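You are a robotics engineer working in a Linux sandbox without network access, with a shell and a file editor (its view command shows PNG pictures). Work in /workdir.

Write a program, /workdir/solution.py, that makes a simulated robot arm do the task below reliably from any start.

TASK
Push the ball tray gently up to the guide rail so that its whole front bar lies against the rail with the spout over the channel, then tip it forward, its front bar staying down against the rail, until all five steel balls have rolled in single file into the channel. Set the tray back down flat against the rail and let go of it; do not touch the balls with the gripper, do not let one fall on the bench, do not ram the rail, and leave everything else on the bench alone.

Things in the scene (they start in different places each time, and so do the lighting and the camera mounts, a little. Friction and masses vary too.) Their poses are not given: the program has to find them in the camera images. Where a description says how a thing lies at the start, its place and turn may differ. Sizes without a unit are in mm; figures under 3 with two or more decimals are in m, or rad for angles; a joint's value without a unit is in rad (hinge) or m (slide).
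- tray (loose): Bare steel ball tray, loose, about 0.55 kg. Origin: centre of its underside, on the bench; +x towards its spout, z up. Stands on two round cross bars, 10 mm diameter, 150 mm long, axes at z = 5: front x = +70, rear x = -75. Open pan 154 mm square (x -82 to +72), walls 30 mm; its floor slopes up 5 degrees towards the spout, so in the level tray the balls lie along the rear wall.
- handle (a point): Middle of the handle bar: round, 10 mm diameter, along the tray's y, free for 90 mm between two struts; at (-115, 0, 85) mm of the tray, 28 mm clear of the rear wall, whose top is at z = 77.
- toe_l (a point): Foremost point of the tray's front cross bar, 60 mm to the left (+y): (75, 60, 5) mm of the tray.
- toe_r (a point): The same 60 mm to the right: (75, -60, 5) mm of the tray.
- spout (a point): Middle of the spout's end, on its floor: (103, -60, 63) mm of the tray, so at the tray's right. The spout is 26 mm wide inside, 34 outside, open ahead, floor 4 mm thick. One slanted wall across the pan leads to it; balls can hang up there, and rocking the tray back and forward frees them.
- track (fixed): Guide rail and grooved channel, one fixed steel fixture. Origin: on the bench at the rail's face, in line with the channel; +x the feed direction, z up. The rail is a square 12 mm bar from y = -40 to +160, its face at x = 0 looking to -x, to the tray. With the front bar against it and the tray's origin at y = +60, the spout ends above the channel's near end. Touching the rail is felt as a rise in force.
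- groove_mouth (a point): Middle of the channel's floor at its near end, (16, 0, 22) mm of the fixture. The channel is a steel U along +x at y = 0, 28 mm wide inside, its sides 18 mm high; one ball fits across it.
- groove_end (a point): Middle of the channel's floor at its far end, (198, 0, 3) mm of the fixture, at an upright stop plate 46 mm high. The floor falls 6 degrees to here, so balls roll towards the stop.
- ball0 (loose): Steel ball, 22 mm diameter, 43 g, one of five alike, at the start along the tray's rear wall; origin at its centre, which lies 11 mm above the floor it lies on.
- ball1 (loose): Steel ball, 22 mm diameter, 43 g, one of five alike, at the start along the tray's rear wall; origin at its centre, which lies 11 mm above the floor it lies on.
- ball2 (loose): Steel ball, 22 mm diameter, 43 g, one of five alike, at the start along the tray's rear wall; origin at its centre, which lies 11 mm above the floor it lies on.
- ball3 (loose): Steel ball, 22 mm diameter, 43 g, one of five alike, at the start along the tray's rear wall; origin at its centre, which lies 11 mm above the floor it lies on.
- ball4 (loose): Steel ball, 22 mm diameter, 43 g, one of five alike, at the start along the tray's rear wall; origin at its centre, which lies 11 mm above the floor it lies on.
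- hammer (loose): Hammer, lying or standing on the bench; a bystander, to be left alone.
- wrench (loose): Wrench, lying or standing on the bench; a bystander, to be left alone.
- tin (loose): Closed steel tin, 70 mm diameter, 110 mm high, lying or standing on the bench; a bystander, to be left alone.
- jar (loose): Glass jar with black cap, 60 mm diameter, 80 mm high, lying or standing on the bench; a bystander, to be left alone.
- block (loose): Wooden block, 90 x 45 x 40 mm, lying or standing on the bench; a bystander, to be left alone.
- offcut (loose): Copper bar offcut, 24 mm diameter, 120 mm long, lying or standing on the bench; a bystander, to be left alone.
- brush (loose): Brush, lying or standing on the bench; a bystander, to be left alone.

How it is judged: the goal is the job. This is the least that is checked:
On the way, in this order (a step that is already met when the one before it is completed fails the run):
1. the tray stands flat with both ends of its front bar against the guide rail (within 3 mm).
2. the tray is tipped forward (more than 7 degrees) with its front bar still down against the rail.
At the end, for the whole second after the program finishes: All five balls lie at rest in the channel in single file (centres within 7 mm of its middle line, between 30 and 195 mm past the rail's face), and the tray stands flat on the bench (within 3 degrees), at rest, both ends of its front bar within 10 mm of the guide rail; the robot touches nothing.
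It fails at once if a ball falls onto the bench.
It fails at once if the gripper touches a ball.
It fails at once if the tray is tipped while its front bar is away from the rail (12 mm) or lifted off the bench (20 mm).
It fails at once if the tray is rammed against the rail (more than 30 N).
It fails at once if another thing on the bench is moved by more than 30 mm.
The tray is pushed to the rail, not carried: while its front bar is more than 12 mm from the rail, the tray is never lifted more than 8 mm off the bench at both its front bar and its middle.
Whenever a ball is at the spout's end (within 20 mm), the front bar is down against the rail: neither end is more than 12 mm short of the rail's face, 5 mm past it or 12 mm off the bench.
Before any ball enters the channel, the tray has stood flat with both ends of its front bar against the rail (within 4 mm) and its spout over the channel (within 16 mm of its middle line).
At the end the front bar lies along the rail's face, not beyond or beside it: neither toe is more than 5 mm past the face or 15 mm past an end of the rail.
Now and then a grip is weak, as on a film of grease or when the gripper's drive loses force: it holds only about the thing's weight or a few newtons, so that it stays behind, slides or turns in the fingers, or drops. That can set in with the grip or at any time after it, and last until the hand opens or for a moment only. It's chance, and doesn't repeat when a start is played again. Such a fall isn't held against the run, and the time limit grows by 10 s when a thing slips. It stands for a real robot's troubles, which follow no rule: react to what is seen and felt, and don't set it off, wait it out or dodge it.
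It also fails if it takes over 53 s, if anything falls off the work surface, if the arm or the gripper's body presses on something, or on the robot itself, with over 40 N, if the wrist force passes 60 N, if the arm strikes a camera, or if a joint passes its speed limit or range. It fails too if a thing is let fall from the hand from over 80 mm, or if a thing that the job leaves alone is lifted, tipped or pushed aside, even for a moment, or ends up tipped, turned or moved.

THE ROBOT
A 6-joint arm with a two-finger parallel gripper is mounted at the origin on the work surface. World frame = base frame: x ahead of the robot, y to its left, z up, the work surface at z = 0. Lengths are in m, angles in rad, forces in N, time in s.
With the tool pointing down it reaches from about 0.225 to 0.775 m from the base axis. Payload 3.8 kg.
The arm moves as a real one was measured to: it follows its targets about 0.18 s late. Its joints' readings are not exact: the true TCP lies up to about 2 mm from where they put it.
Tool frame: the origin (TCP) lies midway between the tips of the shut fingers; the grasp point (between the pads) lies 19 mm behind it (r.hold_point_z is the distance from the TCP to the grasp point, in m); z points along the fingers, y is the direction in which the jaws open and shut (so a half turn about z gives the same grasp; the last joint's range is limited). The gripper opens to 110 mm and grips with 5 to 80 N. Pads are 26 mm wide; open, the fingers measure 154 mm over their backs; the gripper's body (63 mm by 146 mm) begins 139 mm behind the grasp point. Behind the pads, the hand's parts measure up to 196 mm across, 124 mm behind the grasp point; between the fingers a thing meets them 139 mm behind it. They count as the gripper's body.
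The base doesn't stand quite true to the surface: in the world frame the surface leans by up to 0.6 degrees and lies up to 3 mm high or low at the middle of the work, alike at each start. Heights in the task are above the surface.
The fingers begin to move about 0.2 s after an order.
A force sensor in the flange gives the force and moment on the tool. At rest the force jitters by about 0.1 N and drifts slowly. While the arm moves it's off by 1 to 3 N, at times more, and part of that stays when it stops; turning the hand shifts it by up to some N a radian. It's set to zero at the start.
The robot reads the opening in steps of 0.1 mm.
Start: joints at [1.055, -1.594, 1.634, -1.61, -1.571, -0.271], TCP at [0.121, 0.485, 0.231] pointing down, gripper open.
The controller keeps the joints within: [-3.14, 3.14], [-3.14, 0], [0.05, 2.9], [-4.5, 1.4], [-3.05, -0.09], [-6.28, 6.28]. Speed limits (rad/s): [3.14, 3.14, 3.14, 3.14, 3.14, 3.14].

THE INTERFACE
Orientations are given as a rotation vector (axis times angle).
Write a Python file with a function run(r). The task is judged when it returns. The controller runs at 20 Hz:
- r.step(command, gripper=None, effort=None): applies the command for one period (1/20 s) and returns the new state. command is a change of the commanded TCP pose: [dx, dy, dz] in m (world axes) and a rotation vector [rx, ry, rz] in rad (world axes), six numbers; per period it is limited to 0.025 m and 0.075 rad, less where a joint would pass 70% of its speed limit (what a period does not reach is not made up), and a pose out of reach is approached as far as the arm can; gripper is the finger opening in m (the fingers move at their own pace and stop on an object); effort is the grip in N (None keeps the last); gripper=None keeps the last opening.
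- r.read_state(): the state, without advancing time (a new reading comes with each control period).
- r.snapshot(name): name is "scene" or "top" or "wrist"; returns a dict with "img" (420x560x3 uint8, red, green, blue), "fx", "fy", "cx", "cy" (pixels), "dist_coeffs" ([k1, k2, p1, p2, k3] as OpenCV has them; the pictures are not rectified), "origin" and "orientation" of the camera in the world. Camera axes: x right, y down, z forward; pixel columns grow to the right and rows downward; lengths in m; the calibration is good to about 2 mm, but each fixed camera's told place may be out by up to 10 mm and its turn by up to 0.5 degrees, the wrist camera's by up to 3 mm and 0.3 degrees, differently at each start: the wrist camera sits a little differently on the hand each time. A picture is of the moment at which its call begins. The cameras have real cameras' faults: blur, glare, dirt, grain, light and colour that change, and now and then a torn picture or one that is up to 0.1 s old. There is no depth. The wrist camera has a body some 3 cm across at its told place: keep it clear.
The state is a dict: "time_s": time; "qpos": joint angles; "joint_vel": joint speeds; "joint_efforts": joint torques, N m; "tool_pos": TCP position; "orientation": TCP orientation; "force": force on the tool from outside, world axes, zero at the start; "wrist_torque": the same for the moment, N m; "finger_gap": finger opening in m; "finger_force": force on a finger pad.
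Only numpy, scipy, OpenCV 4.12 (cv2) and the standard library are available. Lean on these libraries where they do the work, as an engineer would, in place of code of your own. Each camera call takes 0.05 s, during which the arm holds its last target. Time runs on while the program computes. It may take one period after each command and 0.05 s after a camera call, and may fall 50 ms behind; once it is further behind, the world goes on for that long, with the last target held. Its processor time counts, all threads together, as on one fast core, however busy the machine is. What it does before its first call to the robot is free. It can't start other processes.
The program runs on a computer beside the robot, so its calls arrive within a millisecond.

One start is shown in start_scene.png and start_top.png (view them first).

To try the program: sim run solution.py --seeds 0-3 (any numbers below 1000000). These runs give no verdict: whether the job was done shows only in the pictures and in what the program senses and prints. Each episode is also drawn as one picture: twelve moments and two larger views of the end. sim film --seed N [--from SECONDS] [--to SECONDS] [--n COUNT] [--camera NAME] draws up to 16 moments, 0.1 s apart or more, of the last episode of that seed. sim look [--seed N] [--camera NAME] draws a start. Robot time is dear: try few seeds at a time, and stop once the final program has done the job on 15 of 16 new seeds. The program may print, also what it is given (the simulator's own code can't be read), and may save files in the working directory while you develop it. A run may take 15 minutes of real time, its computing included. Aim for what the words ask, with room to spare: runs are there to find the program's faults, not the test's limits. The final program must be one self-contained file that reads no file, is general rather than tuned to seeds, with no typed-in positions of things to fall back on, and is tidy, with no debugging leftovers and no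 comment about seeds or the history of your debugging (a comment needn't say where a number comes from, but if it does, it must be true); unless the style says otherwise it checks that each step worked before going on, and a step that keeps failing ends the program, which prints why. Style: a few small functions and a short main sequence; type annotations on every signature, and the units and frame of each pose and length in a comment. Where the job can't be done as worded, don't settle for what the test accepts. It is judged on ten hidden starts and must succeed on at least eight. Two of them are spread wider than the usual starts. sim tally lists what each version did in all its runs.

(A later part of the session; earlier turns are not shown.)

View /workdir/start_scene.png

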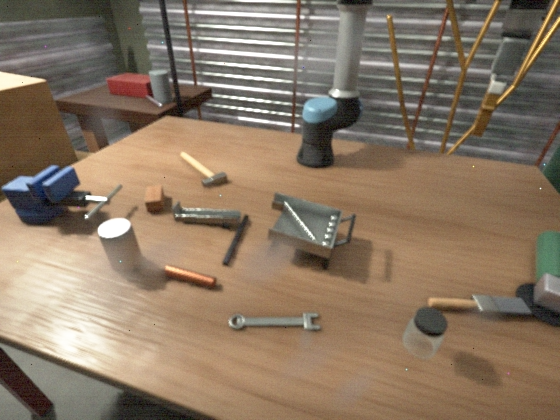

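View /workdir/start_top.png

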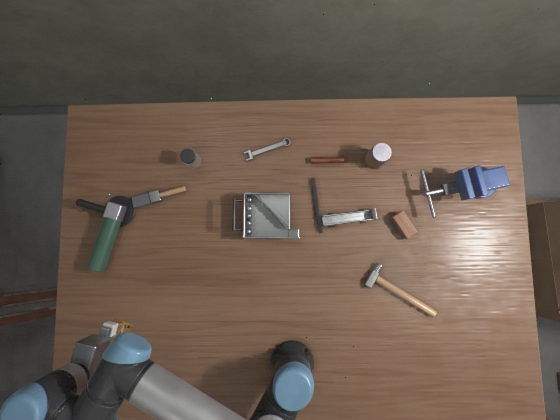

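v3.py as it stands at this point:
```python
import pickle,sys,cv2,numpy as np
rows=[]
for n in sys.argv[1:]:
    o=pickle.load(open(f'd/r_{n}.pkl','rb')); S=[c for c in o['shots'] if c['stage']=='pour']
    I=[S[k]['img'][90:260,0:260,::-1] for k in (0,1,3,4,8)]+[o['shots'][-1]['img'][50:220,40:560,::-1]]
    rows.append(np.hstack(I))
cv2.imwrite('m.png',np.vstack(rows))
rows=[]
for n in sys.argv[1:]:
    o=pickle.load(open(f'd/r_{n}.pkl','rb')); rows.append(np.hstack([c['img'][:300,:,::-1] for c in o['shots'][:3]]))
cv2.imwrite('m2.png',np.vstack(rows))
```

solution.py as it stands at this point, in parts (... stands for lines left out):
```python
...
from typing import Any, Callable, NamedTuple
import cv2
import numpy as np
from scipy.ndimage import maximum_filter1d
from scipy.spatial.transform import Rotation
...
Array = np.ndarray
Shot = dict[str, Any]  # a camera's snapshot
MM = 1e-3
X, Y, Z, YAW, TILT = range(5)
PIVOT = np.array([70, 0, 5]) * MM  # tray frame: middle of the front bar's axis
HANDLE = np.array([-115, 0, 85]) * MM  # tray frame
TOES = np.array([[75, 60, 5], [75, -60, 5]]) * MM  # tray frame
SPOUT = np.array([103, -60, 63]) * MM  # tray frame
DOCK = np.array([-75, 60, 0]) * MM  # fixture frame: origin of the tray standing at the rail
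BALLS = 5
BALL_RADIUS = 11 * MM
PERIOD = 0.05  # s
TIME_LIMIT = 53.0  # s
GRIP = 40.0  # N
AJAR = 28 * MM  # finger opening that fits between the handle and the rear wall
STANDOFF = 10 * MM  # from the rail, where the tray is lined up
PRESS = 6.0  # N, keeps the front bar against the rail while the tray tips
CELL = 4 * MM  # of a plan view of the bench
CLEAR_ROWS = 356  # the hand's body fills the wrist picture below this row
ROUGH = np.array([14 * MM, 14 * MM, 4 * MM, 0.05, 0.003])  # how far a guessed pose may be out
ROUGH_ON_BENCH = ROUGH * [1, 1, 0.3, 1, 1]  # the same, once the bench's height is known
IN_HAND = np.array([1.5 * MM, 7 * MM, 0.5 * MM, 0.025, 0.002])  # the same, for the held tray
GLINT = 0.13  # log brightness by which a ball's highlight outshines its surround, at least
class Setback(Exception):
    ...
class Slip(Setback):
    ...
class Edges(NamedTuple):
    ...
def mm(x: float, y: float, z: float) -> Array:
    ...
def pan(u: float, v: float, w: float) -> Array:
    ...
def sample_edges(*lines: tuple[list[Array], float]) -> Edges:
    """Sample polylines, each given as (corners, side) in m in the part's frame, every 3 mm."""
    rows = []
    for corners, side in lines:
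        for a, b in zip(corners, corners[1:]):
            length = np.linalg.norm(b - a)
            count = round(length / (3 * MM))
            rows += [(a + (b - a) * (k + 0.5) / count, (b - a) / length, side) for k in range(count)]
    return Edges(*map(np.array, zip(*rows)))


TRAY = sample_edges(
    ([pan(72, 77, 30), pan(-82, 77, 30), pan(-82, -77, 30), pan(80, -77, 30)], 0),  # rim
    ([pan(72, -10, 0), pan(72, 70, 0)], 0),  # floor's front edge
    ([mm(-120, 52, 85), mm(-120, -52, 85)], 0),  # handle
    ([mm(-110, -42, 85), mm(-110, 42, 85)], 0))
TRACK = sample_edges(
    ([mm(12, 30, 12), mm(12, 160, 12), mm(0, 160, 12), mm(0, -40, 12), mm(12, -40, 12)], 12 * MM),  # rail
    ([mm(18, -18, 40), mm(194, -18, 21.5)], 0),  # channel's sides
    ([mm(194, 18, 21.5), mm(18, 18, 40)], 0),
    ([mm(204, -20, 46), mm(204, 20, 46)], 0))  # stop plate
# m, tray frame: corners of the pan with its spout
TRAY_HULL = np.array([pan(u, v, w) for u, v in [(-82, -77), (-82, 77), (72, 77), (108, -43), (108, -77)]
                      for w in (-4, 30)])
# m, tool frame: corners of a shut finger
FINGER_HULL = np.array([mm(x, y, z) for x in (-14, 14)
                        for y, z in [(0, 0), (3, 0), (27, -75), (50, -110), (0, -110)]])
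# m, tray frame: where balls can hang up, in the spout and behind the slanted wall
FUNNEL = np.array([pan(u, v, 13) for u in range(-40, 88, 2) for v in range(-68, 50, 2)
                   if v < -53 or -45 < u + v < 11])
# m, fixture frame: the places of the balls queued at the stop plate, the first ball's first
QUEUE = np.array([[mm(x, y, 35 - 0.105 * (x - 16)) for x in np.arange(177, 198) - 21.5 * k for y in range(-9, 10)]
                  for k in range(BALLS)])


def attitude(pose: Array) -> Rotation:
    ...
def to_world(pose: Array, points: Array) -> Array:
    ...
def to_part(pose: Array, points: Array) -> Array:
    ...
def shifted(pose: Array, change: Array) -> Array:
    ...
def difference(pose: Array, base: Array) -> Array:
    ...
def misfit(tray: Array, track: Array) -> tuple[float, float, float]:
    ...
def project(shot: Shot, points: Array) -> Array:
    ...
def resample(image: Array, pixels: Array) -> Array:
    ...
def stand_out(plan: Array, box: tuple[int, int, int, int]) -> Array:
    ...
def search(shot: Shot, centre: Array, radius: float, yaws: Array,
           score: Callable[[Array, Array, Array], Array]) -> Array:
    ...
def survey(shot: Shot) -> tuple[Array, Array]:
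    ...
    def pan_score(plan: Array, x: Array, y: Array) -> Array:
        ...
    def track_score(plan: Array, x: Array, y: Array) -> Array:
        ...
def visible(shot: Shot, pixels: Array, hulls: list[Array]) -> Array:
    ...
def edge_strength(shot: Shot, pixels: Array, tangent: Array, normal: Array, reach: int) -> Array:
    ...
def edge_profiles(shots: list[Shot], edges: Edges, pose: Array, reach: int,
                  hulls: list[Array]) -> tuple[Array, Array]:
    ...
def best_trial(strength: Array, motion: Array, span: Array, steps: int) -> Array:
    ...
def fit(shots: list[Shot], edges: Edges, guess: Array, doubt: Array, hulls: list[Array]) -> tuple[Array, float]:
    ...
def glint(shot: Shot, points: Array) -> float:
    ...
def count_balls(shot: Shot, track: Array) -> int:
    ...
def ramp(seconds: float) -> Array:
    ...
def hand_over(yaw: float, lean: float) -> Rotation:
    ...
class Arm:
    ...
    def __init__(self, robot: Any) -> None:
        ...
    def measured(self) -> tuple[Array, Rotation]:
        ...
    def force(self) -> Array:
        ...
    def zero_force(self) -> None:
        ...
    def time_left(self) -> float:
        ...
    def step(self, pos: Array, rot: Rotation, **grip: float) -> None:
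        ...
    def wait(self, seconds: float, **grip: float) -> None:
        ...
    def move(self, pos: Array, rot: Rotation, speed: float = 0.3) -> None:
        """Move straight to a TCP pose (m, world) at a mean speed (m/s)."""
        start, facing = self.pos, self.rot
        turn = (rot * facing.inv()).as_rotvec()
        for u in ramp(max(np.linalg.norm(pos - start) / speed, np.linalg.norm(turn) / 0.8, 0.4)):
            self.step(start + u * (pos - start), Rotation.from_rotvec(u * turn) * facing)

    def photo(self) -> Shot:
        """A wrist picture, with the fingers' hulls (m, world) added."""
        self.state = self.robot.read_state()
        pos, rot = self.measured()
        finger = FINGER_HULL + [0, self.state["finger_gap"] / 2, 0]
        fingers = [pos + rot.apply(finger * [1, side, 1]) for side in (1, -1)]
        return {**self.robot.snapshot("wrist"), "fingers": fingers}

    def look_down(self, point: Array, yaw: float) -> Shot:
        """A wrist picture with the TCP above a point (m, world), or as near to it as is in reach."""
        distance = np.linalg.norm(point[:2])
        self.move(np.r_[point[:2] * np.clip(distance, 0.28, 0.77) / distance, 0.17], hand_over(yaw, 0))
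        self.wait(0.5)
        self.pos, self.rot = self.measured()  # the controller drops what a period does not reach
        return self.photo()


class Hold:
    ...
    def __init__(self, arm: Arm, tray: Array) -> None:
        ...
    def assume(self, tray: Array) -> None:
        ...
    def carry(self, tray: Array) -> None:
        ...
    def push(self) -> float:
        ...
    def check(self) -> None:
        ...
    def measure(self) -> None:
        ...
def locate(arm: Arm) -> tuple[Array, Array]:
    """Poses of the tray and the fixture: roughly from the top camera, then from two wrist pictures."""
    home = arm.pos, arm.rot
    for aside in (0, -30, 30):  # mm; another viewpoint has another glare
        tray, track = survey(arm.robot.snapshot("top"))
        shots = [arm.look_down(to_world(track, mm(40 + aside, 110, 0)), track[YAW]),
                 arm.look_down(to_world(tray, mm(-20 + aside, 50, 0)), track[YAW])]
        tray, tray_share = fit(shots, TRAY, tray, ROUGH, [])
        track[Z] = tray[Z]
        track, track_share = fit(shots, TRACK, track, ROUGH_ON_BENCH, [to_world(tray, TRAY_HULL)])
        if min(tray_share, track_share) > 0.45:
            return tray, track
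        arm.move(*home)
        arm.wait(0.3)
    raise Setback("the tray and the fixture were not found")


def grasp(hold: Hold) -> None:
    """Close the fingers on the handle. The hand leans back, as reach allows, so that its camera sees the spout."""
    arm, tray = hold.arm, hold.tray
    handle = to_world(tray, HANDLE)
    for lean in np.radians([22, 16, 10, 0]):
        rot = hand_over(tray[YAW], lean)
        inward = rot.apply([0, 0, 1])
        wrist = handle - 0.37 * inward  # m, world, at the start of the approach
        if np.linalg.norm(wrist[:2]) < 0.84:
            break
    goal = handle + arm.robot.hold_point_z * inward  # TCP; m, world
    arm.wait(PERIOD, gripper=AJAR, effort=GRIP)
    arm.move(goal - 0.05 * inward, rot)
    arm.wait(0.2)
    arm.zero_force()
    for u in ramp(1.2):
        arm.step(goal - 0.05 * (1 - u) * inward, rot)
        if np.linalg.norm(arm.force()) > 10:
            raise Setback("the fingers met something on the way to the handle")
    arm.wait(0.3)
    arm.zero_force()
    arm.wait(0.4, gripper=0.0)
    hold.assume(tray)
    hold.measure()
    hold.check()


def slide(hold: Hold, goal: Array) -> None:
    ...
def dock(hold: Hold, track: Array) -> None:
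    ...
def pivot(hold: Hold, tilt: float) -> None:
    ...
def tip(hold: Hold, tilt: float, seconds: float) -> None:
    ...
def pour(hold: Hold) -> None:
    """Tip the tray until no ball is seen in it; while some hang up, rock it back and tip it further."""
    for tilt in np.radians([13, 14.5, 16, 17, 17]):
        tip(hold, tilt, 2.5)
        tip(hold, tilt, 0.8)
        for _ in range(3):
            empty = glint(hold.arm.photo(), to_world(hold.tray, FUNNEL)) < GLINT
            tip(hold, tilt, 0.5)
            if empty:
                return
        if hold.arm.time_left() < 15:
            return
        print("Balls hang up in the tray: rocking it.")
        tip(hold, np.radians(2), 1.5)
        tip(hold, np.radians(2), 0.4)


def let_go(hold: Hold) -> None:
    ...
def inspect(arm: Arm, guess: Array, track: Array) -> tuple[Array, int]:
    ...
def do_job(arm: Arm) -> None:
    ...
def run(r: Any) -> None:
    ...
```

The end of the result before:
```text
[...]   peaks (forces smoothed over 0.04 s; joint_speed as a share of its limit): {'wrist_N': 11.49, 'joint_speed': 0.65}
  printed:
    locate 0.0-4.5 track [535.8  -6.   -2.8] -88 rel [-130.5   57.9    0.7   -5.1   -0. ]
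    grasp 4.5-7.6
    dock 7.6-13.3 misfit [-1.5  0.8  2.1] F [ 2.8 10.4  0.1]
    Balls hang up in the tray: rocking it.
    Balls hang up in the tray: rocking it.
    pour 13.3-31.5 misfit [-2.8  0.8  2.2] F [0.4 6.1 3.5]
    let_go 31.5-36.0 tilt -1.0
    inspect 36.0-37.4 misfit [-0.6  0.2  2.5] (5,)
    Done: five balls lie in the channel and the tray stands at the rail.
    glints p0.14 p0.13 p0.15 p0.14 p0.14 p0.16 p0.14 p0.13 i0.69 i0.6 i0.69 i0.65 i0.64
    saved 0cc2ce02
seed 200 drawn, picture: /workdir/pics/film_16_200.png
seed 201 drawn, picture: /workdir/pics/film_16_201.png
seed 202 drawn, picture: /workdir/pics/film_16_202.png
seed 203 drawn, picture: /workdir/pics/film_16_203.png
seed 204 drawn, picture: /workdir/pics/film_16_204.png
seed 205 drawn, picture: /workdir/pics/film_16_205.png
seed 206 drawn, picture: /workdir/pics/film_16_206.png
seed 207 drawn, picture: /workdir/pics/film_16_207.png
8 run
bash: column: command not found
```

```bash
cd /workdir; cat > v6.py <<'E'
exec(open('solution.py').read())
import pickle,sys
I=[]
for n in sys.argv[1:]:
    o=pickle.load(open(f'd/r_{n}.pkl','rb')); c=[c for c in o['shots'] if c['stage']=='pour'][0]
    W=to_world(c['tray'],FUNNEL); px=project(c,W)
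    best=max(range(0,len(W),10),key=lambda k:glint(c,W[k:k+10]))
    im=cv2.resize(c['img'][90:290,:270,::-1],None,fx=2,fy=2)
    cv2.polylines(im,[cv2.convexHull(((px-[0,90])*2).astype(np.int32))],True,(0,255,0))
    for p in px[best:best+10]: cv2.circle(im,tuple(((p-[0,90])*2).astype(int)),1,(0,0,255))
    I.append(np.hstack([im,o['shots'][-1]['img'][:400,:,::-1]]))
cv2.imwrite('m.png',np.vstack(I))
E
python3 v6.py 0cc2ce02 b2f61377 ff82b850; OMP_NUM_THREADS=1 python3 - <<'E' | tr -d '[]' | awk '{print $1,$2,$8,$9,$11,$12}' | paste - - - -
exec(open('/workdir/t_top.py').read().replace("'m.png'","'m2.png'"))
E
```

View /workdir/m.png

View /workdir/pics/film_16_207.png

```text
100 0.65 -0.147 0.088 -78. 0.	101 0.73 -0.171 0.037 -105. 6.	102 0.88 -0.151 0.075 -78. -6.	103 0.83 -0.123 0.041 -90. 6.
104 0.53 -0.139 0.089 -102. 6.	105 0.57 -0.163 0.061 -99. 6.	106 0.72 -0.139 0.044 -75. 3.	107 0.9 -0.155 0.055 -99. -9.
108 0.59 -0.123 0.068 -81. -3.	109 0.59 -0.143 0.041 -84. 12.	110 0.66 -0.123 0.064 -87. 0.	111 0.72 -0.135 0.037 -84. 9.
112 0.77 -0.151 0.089 -84. 6.	113 1.07 -0.139 0.051 -93. -12.	114 0.88 -0.139 0.072 -84. 0.	115 0.95 -0.143 0.035 -84. -6.
116 0.82 -0.151 0.072 -75. 0.	117 0.95 -0.147 0.048 -93. -3.	118 0.94 -0.143 0.029 -99. 9.	119 0.95 -0.131 0.027 -99. -12.
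120 0.98 -0.139 0.076 -84. 3.	121 0.58 -0.167 0.064 -81. -3.	122 0.57 -0.119 0.063 -96. -12.	123 0.93 -0.143 0.063 -81. -12.
124 0.76 -0.175 0.099 -90. -12.	125 0.61 -0.127 0.089 -102. 9.	126 0.51 -0.147 0.093 -102. 9.	127 0.53 -0.127 0.095 -90. -12.
128 0.74 -0.119 0.083 -81. -9.	129 0.54 -0.131 0.091 -78. -6.	130 0.86 -0.163 0.061 -84. 6.	131 0.92 -0.167 0.051 -87. -9.
132 0.94 -0.127 0.087 -90. -9.	133 0.95 -0.131 0.093 -96. 6.	134 0.92 -0.159 0.084 -81. 3.	135 0.9 -0.167 0.052 -78. 3.
136 0.82 -0.131 0.059 -93. -6.	137 0.58 -0.131 0.051 -93. -12.	138 0.54 -0.159 0.047 -99. -12.	139 0.59 -0.135 0.079 -96. -6.
```

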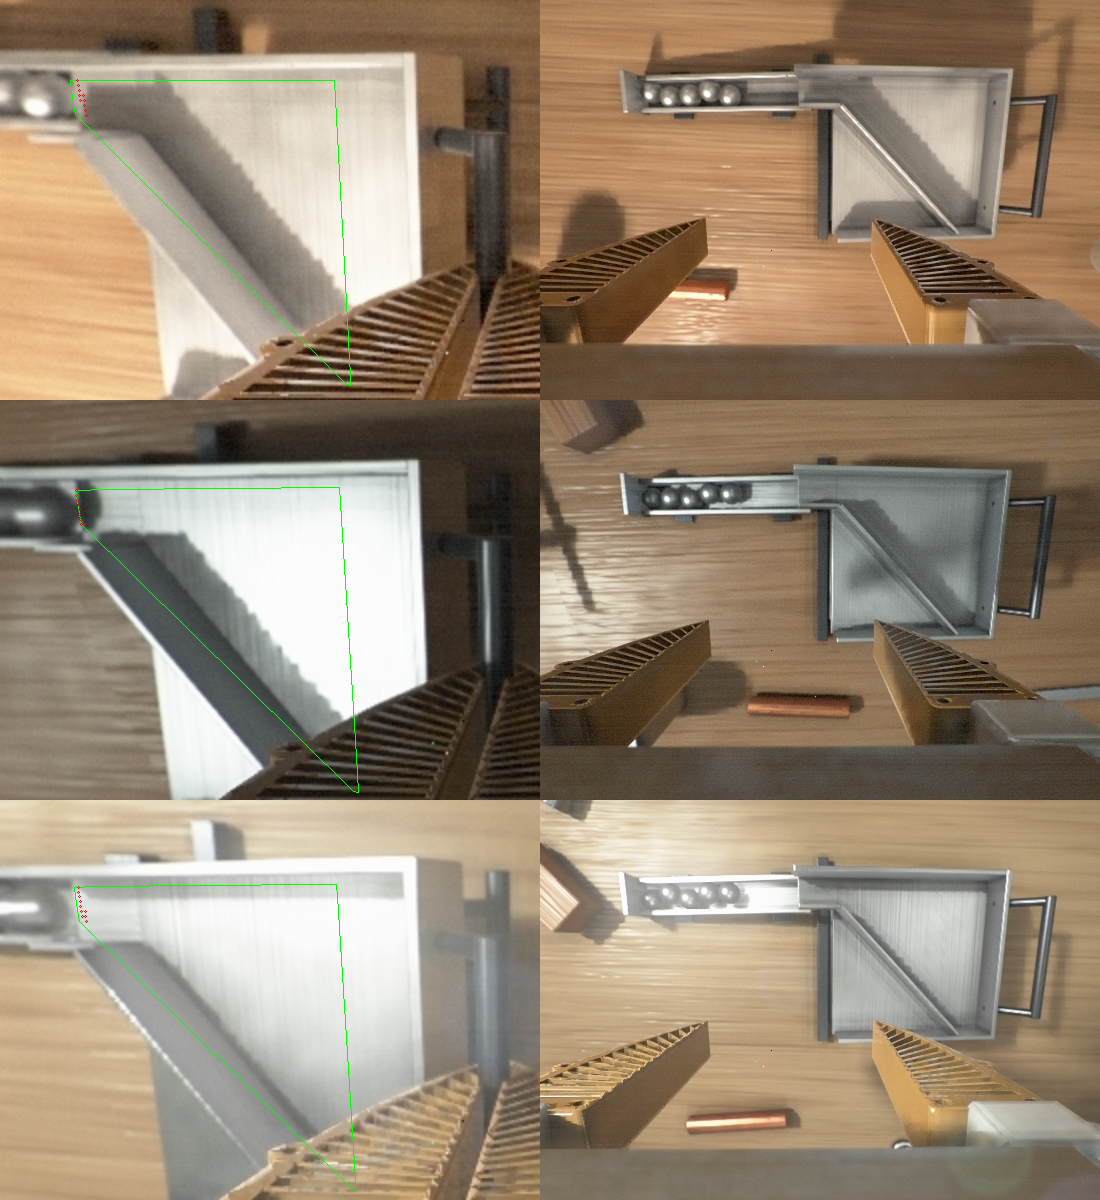

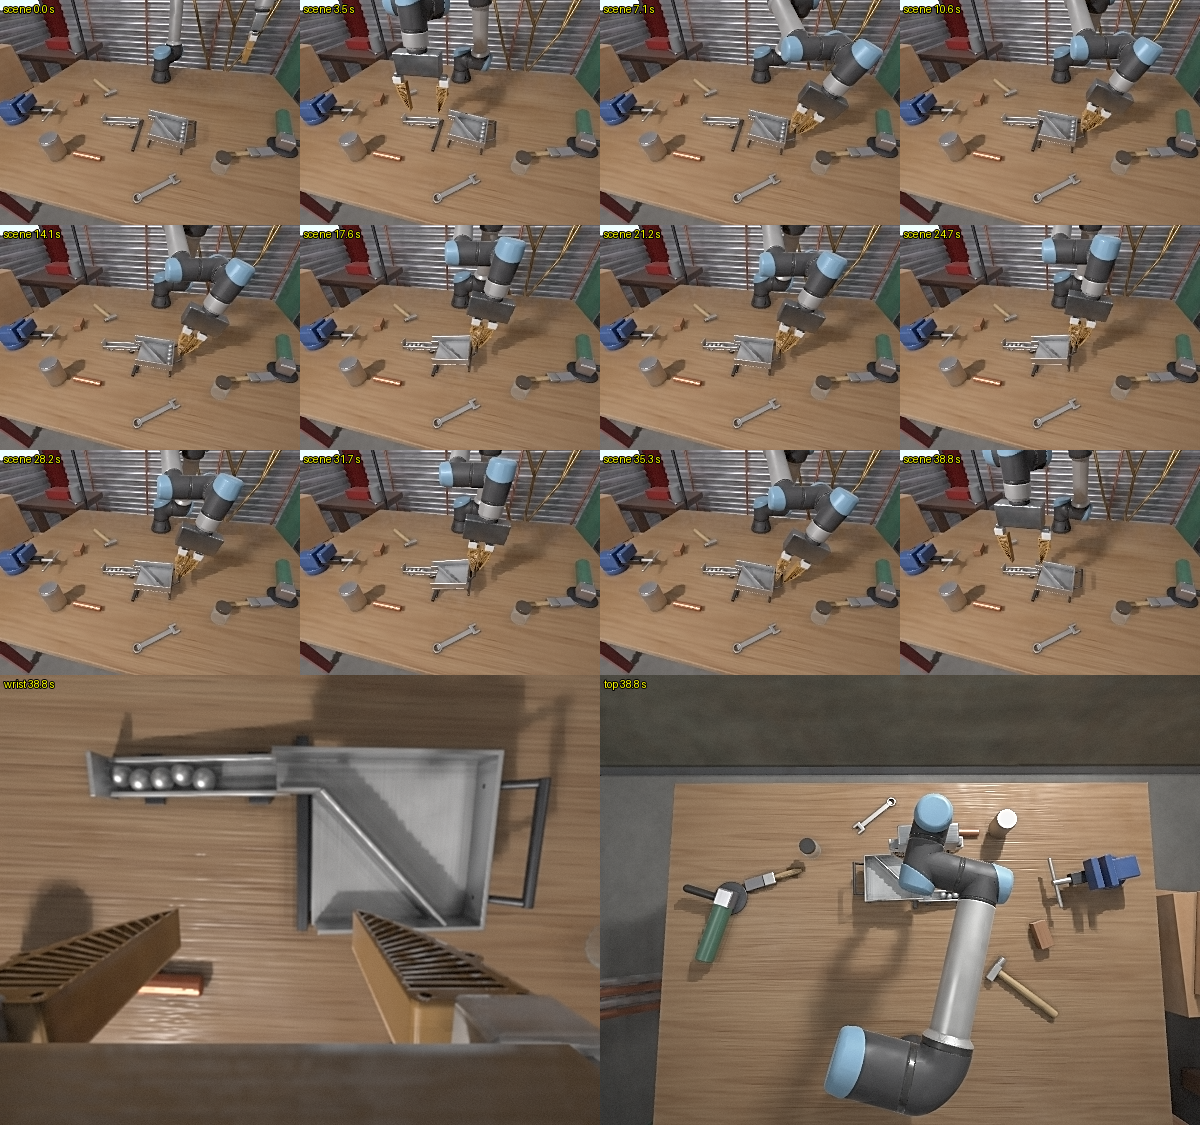

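```bash
cd /workdir; python3 - <<'E'
s=open('solution.py').read()
s=s.replace("where balls can hang up, in the spout and behind the slanted wall","where balls can hang up, at the spout's throat and behind the slanted wall")
s=s.replace("range(-40, 88, 2)","range(-40, 76, 2)").replace("tip(hold, tilt, 0.8)","tip(hold, tilt, 1.0)")
s=s.replace('''        self.wait(0.5)
        self.pos, self.rot = self.measured()  # the controller drops what a period does not reach
''','''        self.settle()
''')
s=s.replace('''    def photo(self)''','''    def settle(self) -> None:
        """Let the free arm come to rest and go on from there: the controller drops what a period does not reach."""
        self.wait(0.5)
        self.pos, self.rot = self.measured()

    def photo(self)''')
s=s.replace('''    arm.wait(0.2)
    arm.zero_force()
    for u in ramp(1.2):
        arm.step(goal - 0.05 * (1 - u) * inward, rot)
''','''    arm.settle()
    arm.zero_force()
    start = arm.pos
    for u in ramp(1.2):
        arm.step(start + u * (goal - start), rot)
''').replace('''        arm.move(*home)
        arm.wait(0.3)''','''        arm.move(*home)
        arm.settle()''')
open('solution.py','w').write(s)
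E
python3 - <<'E'
exec(open('/workdir/solution.py').read())
import pickle,glob
for f in sorted(glob.glob('/workdir/d/r_*.pkl')):
    o=pickle.load(open(f,'rb')); L=o['log']; h=L[(L[:,11]>1)][2:-3]
    print(f[-12:],'gap',(h[:,10].min()*1e3).round(1),(h[:,10].max()*1e3).round(1),'ff',h[:,11].min().round(),h[:,11].max().round(),'Fz',h[:,9].min().round(1),h[:,9].max().round(1),[round(glint(c,to_world(c['tray'],FUNNEL)),2) for c in o['shots'] if c['stage']=='pour'])
E
cat > inj.py <<'E'

class _Faulty:
    def __init__(s,r,mode): s.r=r; s.mode=mode; s.hold_point_z=r.hold_point_z; s.n=0; s.done=False
    def read_state(s): return s.r.read_state()
    def snapshot(s,n): return s.r.snapshot(n)
    def step(s,c,**k):
        trig = _H and (_H[0].tray[4]>np.radians(11) if s.mode in('weak','drop') else _L['stage']=='dock' and np.linalg.norm((_H[0].tray-_H[0].seen)[:2])>.02)
        if trig and not s.done:
            s.done=True; print('INJECT',s.mode,s.r.read_state()['time_s'])
            if s.mode in('weak','weakpush'): k['effort']=5
            else: k['gripper']=0.03; s.n=7
        elif s.n:
            s.n-=1
            if s.n==0 and 'gripper' not in k: k['gripper']=0.
        return s.r.step(c,**k)
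_run2=run
def run(r): _run2(_Faulty(r,MODE))
E
for m in weak:210 drop:211 weakpush:212; do (cat solution.py hook.py inj.py; echo "MODE='${m%:*}'") > dev.py; sim run dev.py --seeds ${m#*:}; done
```

```text
0593e492.pkl gap 6.4 6.4 ff 40.0 40.0 Fz -2.4 12.9 [0.03]
0cc2ce02.pkl gap 6.4 6.4 ff 40.0 40.0 Fz -4.6 10.3 [0.03, 0.03, 0.04, 0.03, 0.02, 0.03, 0.03, 0.03]
2f4f7c1c.pkl gap 6.3 6.4 ff 40.0 40.0 Fz -2.7 10.9 [0.76, 0.04, 0.06, 0.05, 0.02, 0.06, 0.05, 0.05, 0.05]
4d36392c.pkl gap 6.4 6.4 ff 40.0 40.0 Fz -1.6 10.6 [0.62, 0.0, 0.0, 0.0, 0.0, 0.0, 0.0, 0.0, 0.0]
59dffbef.pkl gap 6.4 6.4 ff 40.0 40.0 Fz -4.6 11.4 [0.41, 0.05, 0.04, 0.04, 0.03, 0.04, 0.05, 0.04, 0.04]
8741a397.pkl gap 6.4 6.4 ff 40.0 40.0 Fz -4.3 10.7 [0.04]
8f0bebae.pkl gap 6.4 6.4 ff 40.0 40.0 Fz -1.0 10.5 [0.03]
b2f61377.pkl gap 6.4 6.4 ff 40.0 40.0 Fz -3.4 10.8 [0.02, 0.03]
c904d8d4.pkl gap 6.4 6.4 ff 40.0 40.0 Fz -4.9 11.0 [0.05, 0.1, 0.04, 0.06, 0.09, 0.07, 0.1, 0.05, 0.11]
d519c502.pkl gap 6.4 6.4 ff 40.0 40.0 Fz -4.4 11.5 [0.01]
dea6c413.pkl gap 6.3 6.4 ff 40.0 40.0 Fz -3.9 11.2 [0.02]
ed32507e.pkl gap 3.7 6.4 ff 40.0 40.0 Fz -3.5 7.7 [0.23, 0.01, 0.01, 0.01, 0.01, 0.01, 0.01, 0.01, 0.01]
ff82b850.pkl gap 6.4 6.4 ff 40.0 40.0 Fz -3.5 14.7 [0.04]
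seed 210: ran (39.71 s, 0.21 s of it while the program computed)
  peaks (forces smoothed over 0.04 s; joint_speed as a share of its limit): {'wrist_N': 13.08, 'joint_speed': 0.66}
  printed:
    locate 0.0-4.6 track [516.3  29.3  -2.4] -82 rel [-166.    38.3    1.6   -8.     0. ]
    grasp 4.6-8.0
    dock 8.0-13.4 misfit [-1.1  0.6  0.7] F [ 1.5 12.4  1.2]
    INJECT weak 15.2583
    Letting go to try again: no firm grip on the handle (opening 8.3 mm, 5 N).
    let_go 15.3-19.7 tilt -1.8
    inspect 19.7-22.0 misfit [0.7 0.4 0.3] (2,)
    grasp 22.0-25.5
    dock 25.5-28.9 misfit [-1.3  0.4  0.2] F [ 1.1 12.6  1.4]
    pour 28.9-33.0 misfit [0.2 0.4 0.2] F [0.3 5.8 0.3]
    let_go 33.0-37.0 tilt -0.6
    inspect 37.0-38.4 misfit [-0.2  0.7  0.4] (5,)
    Done: five balls lie in the channel and the tray stands at the rail.
    glints i0.08 i0.61 i0.03 i0.02 i0.03 i0.16 i0.65 i0.03 i0.03 i0.01 p0.01 i0.14 i0.55 i0.41 i0.46 i0.56
    saved 3b43578e
seed 210 drawn, picture: /workdir/pics/film_17_210.png
1 run
seed 211: ran (36.61 s, 0.26 s of it while the program computed)
  peaks (forces smoothed over 0.04 s; joint_speed as a share of its limit): {'wrist_N': 19.62, 'joint_speed': 0.64}
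  printed:
    locate 0.0-4.6 track [584.7  24.4  -3.2] -79 rel [-145.2   32.9    1.5    3.3    0. ]
    grasp 4.6-8.0
    dock 8.0-13.0 misfit [-2.2  0.5  0.9] F [-0.2 12.4  1.3]
    INJECT drop 14.8583
    Letting go to try again: no firm grip on the handle (opening 15.5 mm, 0 N).
    let_go 15.1-16.7 tilt 10.5
    inspect 16.7-18.9 misfit [3.5 0.9 0.6] (4,)
    grasp 18.9-22.4
    dock 22.4-25.8 misfit [-2.   0.6  0.9] F [-1.6 12.3  3.1]
    pour 25.8-29.9 misfit [-1.   0.6  1. ] F [-0.4  6.3  2.8]
    let_go 29.9-33.9 tilt -0.5
    inspect 33.9-35.3 misfit [0.1 0.7 1.7] (5,)
    Done: five balls lie in the channel and the tray stands at the rail.
    glints i0.19 i0.83 i0.78 i0.81 i0.27 i0.31 i0.84 i0.75 i0.8 i0.2 p0.03 i0.17 i0.86 i0.82 i0.87 i0.9
    saved 8d538838
seed 211 drawn, picture: /workdir/pics/film_18_211.png
1 run
seed 212: ran (30.68 s, 0.23 s of it while the program computed)
  peaks (forces smoothed over 0.04 s; joint_speed as a share of its limit): {'wrist_N': 11.62, 'joint_speed': 0.67}
  printed:
    locate 0.0-4.6 track [461.  -59.3  -2.2] -96 rel [-166.5   51.7    1.2   10.9    0. ]
    grasp 4.6-8.0
    INJECT weakpush 8.8333
    Letting go to try again: no firm grip on the handle (opening 8.1 mm, 5 N).
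    let_go 8.9-10.1 tilt 0.1
    inspect 10.1-11.5 misfit [73.7 19.2 12.3] (0,)
    grasp 11.5-15.2
    dock 15.2-19.7 misfit [-1.2  0.2  1. ] F [ 4.1 10.6 -0.1]
    pour 19.7-23.8 misfit [-0.8  0.2  1. ] F [ 1.   5.6 -0.1]
    let_go 23.8-28.0 tilt -0.9
    inspect 28.0-29.3 misfit [-0.5  0.3  2.2] (5,)
    Done: five balls lie in the channel and the tray stands at the rail.
    glints i-0.02 i0.02 i0.0 i0.0 i0.0 p0.04 i0.26 i0.72 i0.64 i0.72 i0.67
    saved 95dfc74a
seed 212 drawn, picture: /workdir/pics/film_19_212.png
1 run
```

```bash
cd /workdir; python3 - <<'E'
exec(open('/workdir/solution.py').read())
import pickle,glob
np.set_printoptions(suppress=True,linewidth=200,precision=1)
L=pickle.load(open('d/r_ed32507e.pkl','rb'))['log']
k=np.flatnonzero((L[:,11]>1)&(L[:,10]<.006)); print(L[k,0])
for l in L[k[0]-8:k[-1]+6:2]: print(round(l[0],2),l[7:10],round(l[10]*1e3,1),l[11].round(),np.degrees(l[16]).round(1))
I=[]
for n in ('8d538838','3b43578e'):
    o=pickle.load(open(f'd/r_{n}.pkl','rb'))
    for c in [c for c in o['shots'] if c['stage']=='inspect'][:2]:
        im=cv2.resize(c['img'][50:250,10:550,::-1],None,fx=2.6,fy=2.6,interpolation=cv2.INTER_CUBIC)
        px=project(c,to_world(o['track'],QUEUE[4])); cv2.polylines(im,[cv2.convexHull(((px-[10,50]+.5)*2.6).astype(np.int32))],True,(0,255,0)); I.append(im)
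cv2.imwrite('m.png',np.vstack(I))
E
```

View /workdir/m.png

```text
[11.4 11.4 11.5 11.5 11.6 11.6 11.7 11.7 11.8 11.8 11.9 11.9 12.  12.  12.1 12.1 12.2 12.2 12.3 12.3 12.4 12.4 12.5 12.5 12.6 12.6 12.7 12.7 12.8 12.8 12.9 12.9 13.  13.  13.1 13.1 13.2 13.2 13.3
 13.3 13.4 13.4 13.5 13.5 13.6 13.7 13.7 13.8 13.8 13.9 13.9 14.  14.  14.1 14.1 14.2 14.2 14.3 14.3 14.4 14.4 14.5 14.5 14.6 14.6 14.7 14.7 14.8 14.8 14.9 14.9 15.  15.  15.1 15.1 15.2 15.2 15.3
 15.3 15.4 15.4 15.5 15.5 15.6 15.6 15.7 15.7 15.8 15.8 15.9 15.9 16.  16.  16.1 16.1 16.2 16.2 16.3 16.3 16.4 16.4 16.5 16.5 16.6 16.7 16.7 16.8 16.8 16.9 16.9 17.  17.  17.1 17.1 17.2 17.3 17.3
 17.4 17.4 17.5 17.5 17.6 17.6 17.7 17.8 17.8 17.9 17.9 18.  18.  18.1 18.1 18.2 18.2 18.3 18.4 18.4 18.5 18.5 18.6 18.6 18.7 18.7 18.8 18.8 18.9 18.9 19.  19.  19.1 19.1 19.2 19.2 19.3 19.3 19.4
 19.4 19.5 19.5 19.6 19.6 19.7 19.7 19.8 19.8 19.9 19.9 20.  20.1 20.1 20.2 20.2 20.3 20.3 20.4 20.4 20.5 20.5 20.6 20.6 20.7 20.7 20.8 20.8 20.9 20.9 21.  21.  21.1 21.1 21.2 21.2 21.3 21.3 21.4
 21.4 21.5 21.5 21.6 21.6 21.7 21.7 21.8 21.8 21.9 21.9 22.  22.  22.1 22.1 22.2 22.2 22.3 22.3 22.4 22.4 22.5 22.5 22.6 22.6 22.7 22.7 22.8 22.8 22.9 22.9 23.  23.  23.1 23.2 23.2 23.3 23.3 23.4
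 23.4 23.5 23.5 23.6 23.7 23.7 23.8 23.8 23.9 23.9 24.  24.  24.1 24.1 24.2 24.3 24.3 24.4 24.4 24.5 24.5 24.6 24.6 24.7 24.8 24.8 24.9 24.9 25.  25.  25.1 25.1 25.2 25.2 25.3 25.3 25.4 25.4 25.5
 25.5 25.6 25.6 25.7 25.7 25.8 25.8 25.9 25.9 26.  26.  26.1 26.1 26.2 26.2 26.3 26.3 26.4 26.4 26.5 26.5 26.6 26.6 26.7 26.7 26.8 26.8 26.9 26.9 27.  27.  27.1 27.1 27.2 27.2 27.3 27.3 27.4 27.4
 27.5 27.5 27.6 27.6 27.7 27.7 27.8 27.8 27.9 27.9 28.  28.  28.1]
10.93 [ 1.4  0.2 -3.1] 6.3 40.0 0.1
11.08 [ 1.   0.7 -3.3] 6.3 40.0 0.1
11.18 [ 1.1  1.4 -3.4] 6.3 40.0 0.1
11.28 [ 1.1  0.9 -2.7] 6.3 40.0 0.1
11.38 [ 0.3  1.6 -2.2] 3.9 40.0 0.1
11.48 [ 0.4  1.7 -2.5] 3.7 40.0 0.1
11.58 [ 0.6  1.7 -2.4] 3.7 40.0 0.1
11.68 [ 0.5  1.9 -2.4] 3.7 40.0 0.1
11.78 [ 0.   2.2 -2.5] 3.7 40.0 0.1
11.88 [-0.1  1.7 -2.3] 3.7 40.0 0.1
11.98 [-0.   1.8 -2.4] 3.7 40.0 0.1
12.08 [-0.1  1.6 -2.6] 3.7 40.0 0.1
12.18 [ 0.4  1.5 -2.9] 3.7 40.0 0.1
12.28 [ 0.7  1.3 -2.7] 3.7 40.0 0.1
12.38 [ 1.   1.2 -2.4] 3.7 40.0 0.1
12.48 [ 0.4  1.7 -2.4] 3.7 40.0 0.1
12.58 [ 0.4  2.  -2.3] 3.7 40.0 0.1
12.68 [ 0.5  2.1 -2.6] 3.7 40.0 0.1
12.78 [ 0.4  1.7 -2.3] 3.7 40.0 0.1
12.88 [ 0.7  1.4 -3. ] 3.7 40.0 0.1
12.98 [ 0.9  1.5 -2.6] 3.7 40.0 0.1
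13.08 [ 2.2  3.9 -1.6] 3.7 40.0 0.1
13.18 [ 3.2  6.3 -0.9] 3.7 40.0 0.1
13.28 [3.1 9.4 0.1] 3.7 40.0 0.1
13.38 [ 3.5 10.1  0.5] 3.7 40.0 0.1
13.48 [ 3.4 10.1  0.6] 3.7 40.0 0.1
13.63 [ 3.7 10.7  0.5] 3.7 40.0 0.1
13.73 [ 3.4 10.2  0.6] 3.7 40.0 0.2
13.83 [3.6 9.4 0.4] 3.7 40.0 0.4
13.93 [ 3.9  8.8 -0.5] 3.7 40.0 0.8
14.03 [ 3.5  8.1 -0.1] 3.7 40.0 1.2
14.13 [ 3.   7.6 -0.1] 3.7 40.0 1.7
14.23 [ 2.9  6.8 -0.3] 3.7 40.0 2.2
14.33 [ 2.5  6.3 -0.8] 3.7 40.0 2.9
14.43 [ 3.7  5.9 -1.2] 3.7 40.0 3.5
14.53 [ 2.8  5.7 -0.8] 3.7 40.0 4.3
14.63 [ 2.5  6.  -0.1] 3.7 40.0 5.0
14.73 [ 2.4  5.8 -0.8] 3.7 40.0 5.8
14.83 [ 2.3  5.9 -0.5] 3.7 40.0 6.5
14.93 [ 2.7  6.2 -0.7] 3.7 40.0 7.3
15.03 [ 1.9  6.3 -0.4] 3.7 40.0 8.1
15.13 [ 2.4  5.  -0.1] 3.7 40.0 8.8
15.23 [ 2.5  5.8 -0.7] 3.7 40.0 9.5
15.33 [ 1.9  5.2 -0.2] 3.7 40.0 10.2
15.43 [2.2 5.9 0.1] 3.7 40.0 10.8
15.53 [2.2 5.2 0.7] 3.7 40.0 11.4
15.63 [1.9 5.4 0.8] 3.7 40.0 11.9
15.73 [1.4 4.7 1.2] 3.7 40.0 12.3
15.83 [1.9 5.  1.3] 3.7 40.0 12.6
15.93 [1.3 5.2 1.6] 3.7 40.0 12.9
16.03 [1.7 5.1 1.8] 3.7 40.0 13.0
16.13 [0.9 5.2 1.8] 3.7 40.0 13.0
16.23 [1.4 4.9 1.8] 3.7 40.0 13.0
16.33 [1.  4.6 1.8] 3.7 40.0 13.0
16.43 [1.1 4.8 1.2] 3.7 40.0 13.0
16.53 [1.1 4.5 1.6] 3.7 40.0 13.0
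16.68 [1.  4.7 1.1] 3.7 40.0 13.0
16.78 [0.9 4.5 1. ] 3.7 40.0 13.0
16.88 [1.  4.3 1.2] 3.7 40.0 13.0
16.98 [1.2 4.4 0.9] 3.7 40.0 13.0
17.08 [1.3 4.4 1.3] 3.7 40.0 13.0
17.23 [1.2 5.  1.4] 3.7 40.0 13.0
17.33 [1.1 5.2 1.5] 3.7 40.0 13.0
17.43 [1.1 5.2 1.2] 3.7 40.0 13.0
17.53 [1.1 5.9 1.8] 3.7 40.0 13.0
17.63 [1.1 5.4 1.8] 3.7 40.0 13.0
17.78 [1.  5.4 1.8] 3.7 40.0 13.0
17.88 [1.2 5.6 1.7] 3.7 40.0 13.0
17.98 [1.  6.  2.1] 3.7 40.0 13.0
18.08 [1.1 5.7 2. ] 3.7 40.0 13.0
18.18 [1.  5.6 1.8] 3.7 40.0 13.0
18.33 [1.4 5.6 2. ] 3.7 40.0 12.9
18.43 [0.9 6.1 2.9] 3.7 40.0 12.5
18.53 [0.7 5.8 2.7] 3.7 40.0 11.8
18.63 [1.7 6.4 3.3] 3.7 40.0 10.7
18.73 [1.  6.2 3. ] 3.7 40.0 9.5
18.83 [1.2 7.1 4.4] 3.7 40.0 8.2
18.93 [0.1 6.5 3.3] 3.7 40.0 6.8
19.03 [0.8 7.2 2.5] 3.7 40.0 5.5
19.13 [1.3 6.5 2.8] 3.7 40.0 4.3
19.23 [1.9 7.2 2.1] 3.7 40.0 3.2
19.33 [1.  6.8 1.8] 3.7 40.0 2.5
19.43 [1.  6.4 1.3] 3.7 40.0 2.1
19.53 [1.  5.9 0.7] 3.7 40.0 2.0
19.63 [1.8 6.  0.9] 3.7 40.0 2.0
19.73 [1.  5.5 1.2] 3.7 40.0 2.0
19.83 [1.1 5.5 1.4] 3.7 40.0 2.0
19.93 [1.  5.8 1.1] 3.7 40.0 2.0
20.08 [0.8 5.7 1.3] 3.7 40.0 2.0
20.18 [1.1 5.1 1.1] 3.7 40.0 2.1
20.28 [0.9 5.7 1.3] 3.7 40.0 2.3
20.38 [1.1 5.9 1. ] 3.7 40.0 2.6
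20.48 [1.1 5.8 1.3] 3.7 40.0 2.9
20.58 [1.  5.7 0.9] 3.7 40.0 3.4
20.68 [0.8 6.  1. ] 3.7 40.0 3.8
20.78 [1.6 6.1 0.9] 3.7 40.0 4.4
20.88 [1.5 5.8 1. ] 3.7 40.0 5.0
20.98 [2.  5.9 1.1] 3.7 40.0 5.6
21.08 [2.  5.7 1.2] 3.7 40.0 6.2
21.18 [1.6 6.3 1.3] 3.7 40.0 6.8
21.28 [1.9 6.4 1.4] 3.7 40.0 7.5
21.38 [1.6 6.2 1.1] 3.7 40.0 8.2
21.48 [0.9 5.8 0.1] 3.7 40.0 8.8
21.58 [1.7 6.1 1. ] 3.7 40.0 9.4
21.68 [1.6 5.  1.2] 3.7 40.0 10.0
21.78 [2.1 5.3 1.3] 3.7 40.0 10.6
21.88 [2.7 5.  1.7] 3.7 40.0 11.2
21.98 [1.4 5.7 2.2] 3.7 40.0 11.6
22.08 [1.6 5.3 1.2] 3.7 40.0 12.1
22.18 [1.8 5.2 2.1] 3.7 40.0 12.4
22.28 [1.9 5.9 1.7] 3.7 40.0 12.7
22.38 [1.8 5.9 2.7] 3.7 40.0 12.9
22.48 [1.9 5.5 1.9] 3.7 40.0 13.0
22.58 [1.6 5.3 2.1] 3.7 40.0 13.0
22.68 [2.  5.5 2.3] 3.7 40.0 13.0
22.78 [2.1 5.  2.1] 3.7 40.0 13.0
22.88 [1.7 5.5 2.4] 3.7 40.0 13.0
22.98 [1.9 5.6 2.5] 3.7 40.0 13.0
23.13 [2.1 5.3 2.3] 3.7 40.0 13.0
23.23 [2.2 5.3 2.2] 3.7 40.0 13.0
23.33 [2.  5.3 2.2] 3.7 40.0 13.0
23.43 [2.2 5.4 2.4] 3.7 40.0 13.0
23.53 [2.  5.4 2.5] 3.7 40.0 13.0
23.68 [2.  5.8 2.2] 3.7 40.0 13.0
23.78 [1.9 5.5 2.4] 3.7 40.0 13.0
23.88 [1.8 5.6 2.6] 3.7 40.0 13.0
23.98 [2.3 5.5 2.3] 3.7 40.0 13.0
24.08 [1.8 5.5 2.6] 3.7 40.0 13.0
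24.23 [1.7 5.6 2.8] 3.7 40.0 13.0
24.33 [2.1 5.9 2.5] 3.7 40.0 13.0
24.43 [2.  5.6 2.7] 3.7 40.0 13.0
24.53 [2.3 5.7 2.5] 3.7 40.0 13.0
24.63 [2.2 5.5 2.6] 3.7 40.0 13.0
24.78 [1.9 5.4 2.6] 3.7 40.0 12.9
24.88 [1.7 5.9 2.9] 3.7 40.0 12.7
24.98 [1.4 6.7 3.1] 3.7 40.0 12.1
25.08 [1.4 5.5 3.8] 3.7 40.0 11.4
25.18 [1.5 6.5 2.6] 3.7 40.0 10.5
25.28 [1.  6.5 3.8] 3.7 40.0 9.7
25.38 [1.2 6.4 3.4] 3.7 40.0 8.8
25.48 [2.4 7.5 2.6] 3.7 40.0 8.0
25.58 [1.7 5.9 2.1] 3.7 40.0 7.1
25.68 [0.8 6.4 2.8] 3.7 40.0 6.2
25.78 [0.6 6.7 2.4] 3.7 40.0 5.4
25.88 [1.2 6.2 1.8] 3.7 40.0 4.6
25.98 [1.3 5.5 1.8] 3.7 40.0 3.9
26.08 [1.5 6.1 2.2] 3.7 40.0 3.4
26.18 [1.5 6.2 1.2] 3.7 40.0 2.9
26.28 [1.1 6.4 1.4] 3.7 40.0 2.5
26.38 [1.2 6.  1. ] 3.7 40.0 2.1
26.48 [0.4 6.6 1.1] 3.7 40.0 1.8
26.58 [1.2 5.9 1.6] 3.7 40.0 1.5
26.68 [0.3 6.3 1.3] 3.7 40.0 1.3
26.78 [1.3 6.1 1.4] 3.7 40.0 1.1
26.88 [0.8 5.8 1.3] 3.7 40.0 0.9
26.98 [0.9 6.1 0.5] 3.7 40.0 0.6
27.08 [1.1 6.5 0.9] 3.7 40.0 0.4
27.18 [0.9 6.2 1.3] 3.7 40.0 0.2
27.28 [0.3 6.9 1.3] 3.7 40.0 -0.1
27.38 [0.8 5.8 1.1] 3.7 40.0 -0.3
27.48 [0.7 5.9 1.2] 3.7 40.0 -0.5
27.58 [-0.8  5.3  4.8] 3.7 40.0 -0.7
27.68 [-0.7  2.1  6.4] 3.7 40.0 -1.0
27.78 [-0.4 -0.2  7.7] 3.8 40.0 -1.2
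27.88 [-0.  -0.7  5.8] 3.8 40.0 -1.2
27.98 [-0.  -0.9  2.4] 3.8 40.0 -1.2
28.08 [ 0.7 -0.7  0.4] 3.8 40.0 -1.2
28.18 [0.2 0.  0.6] 22.7 0.0 -1.2
28.28 [0.1 0.2 0.6] 27.3 0.0 -1.2
```

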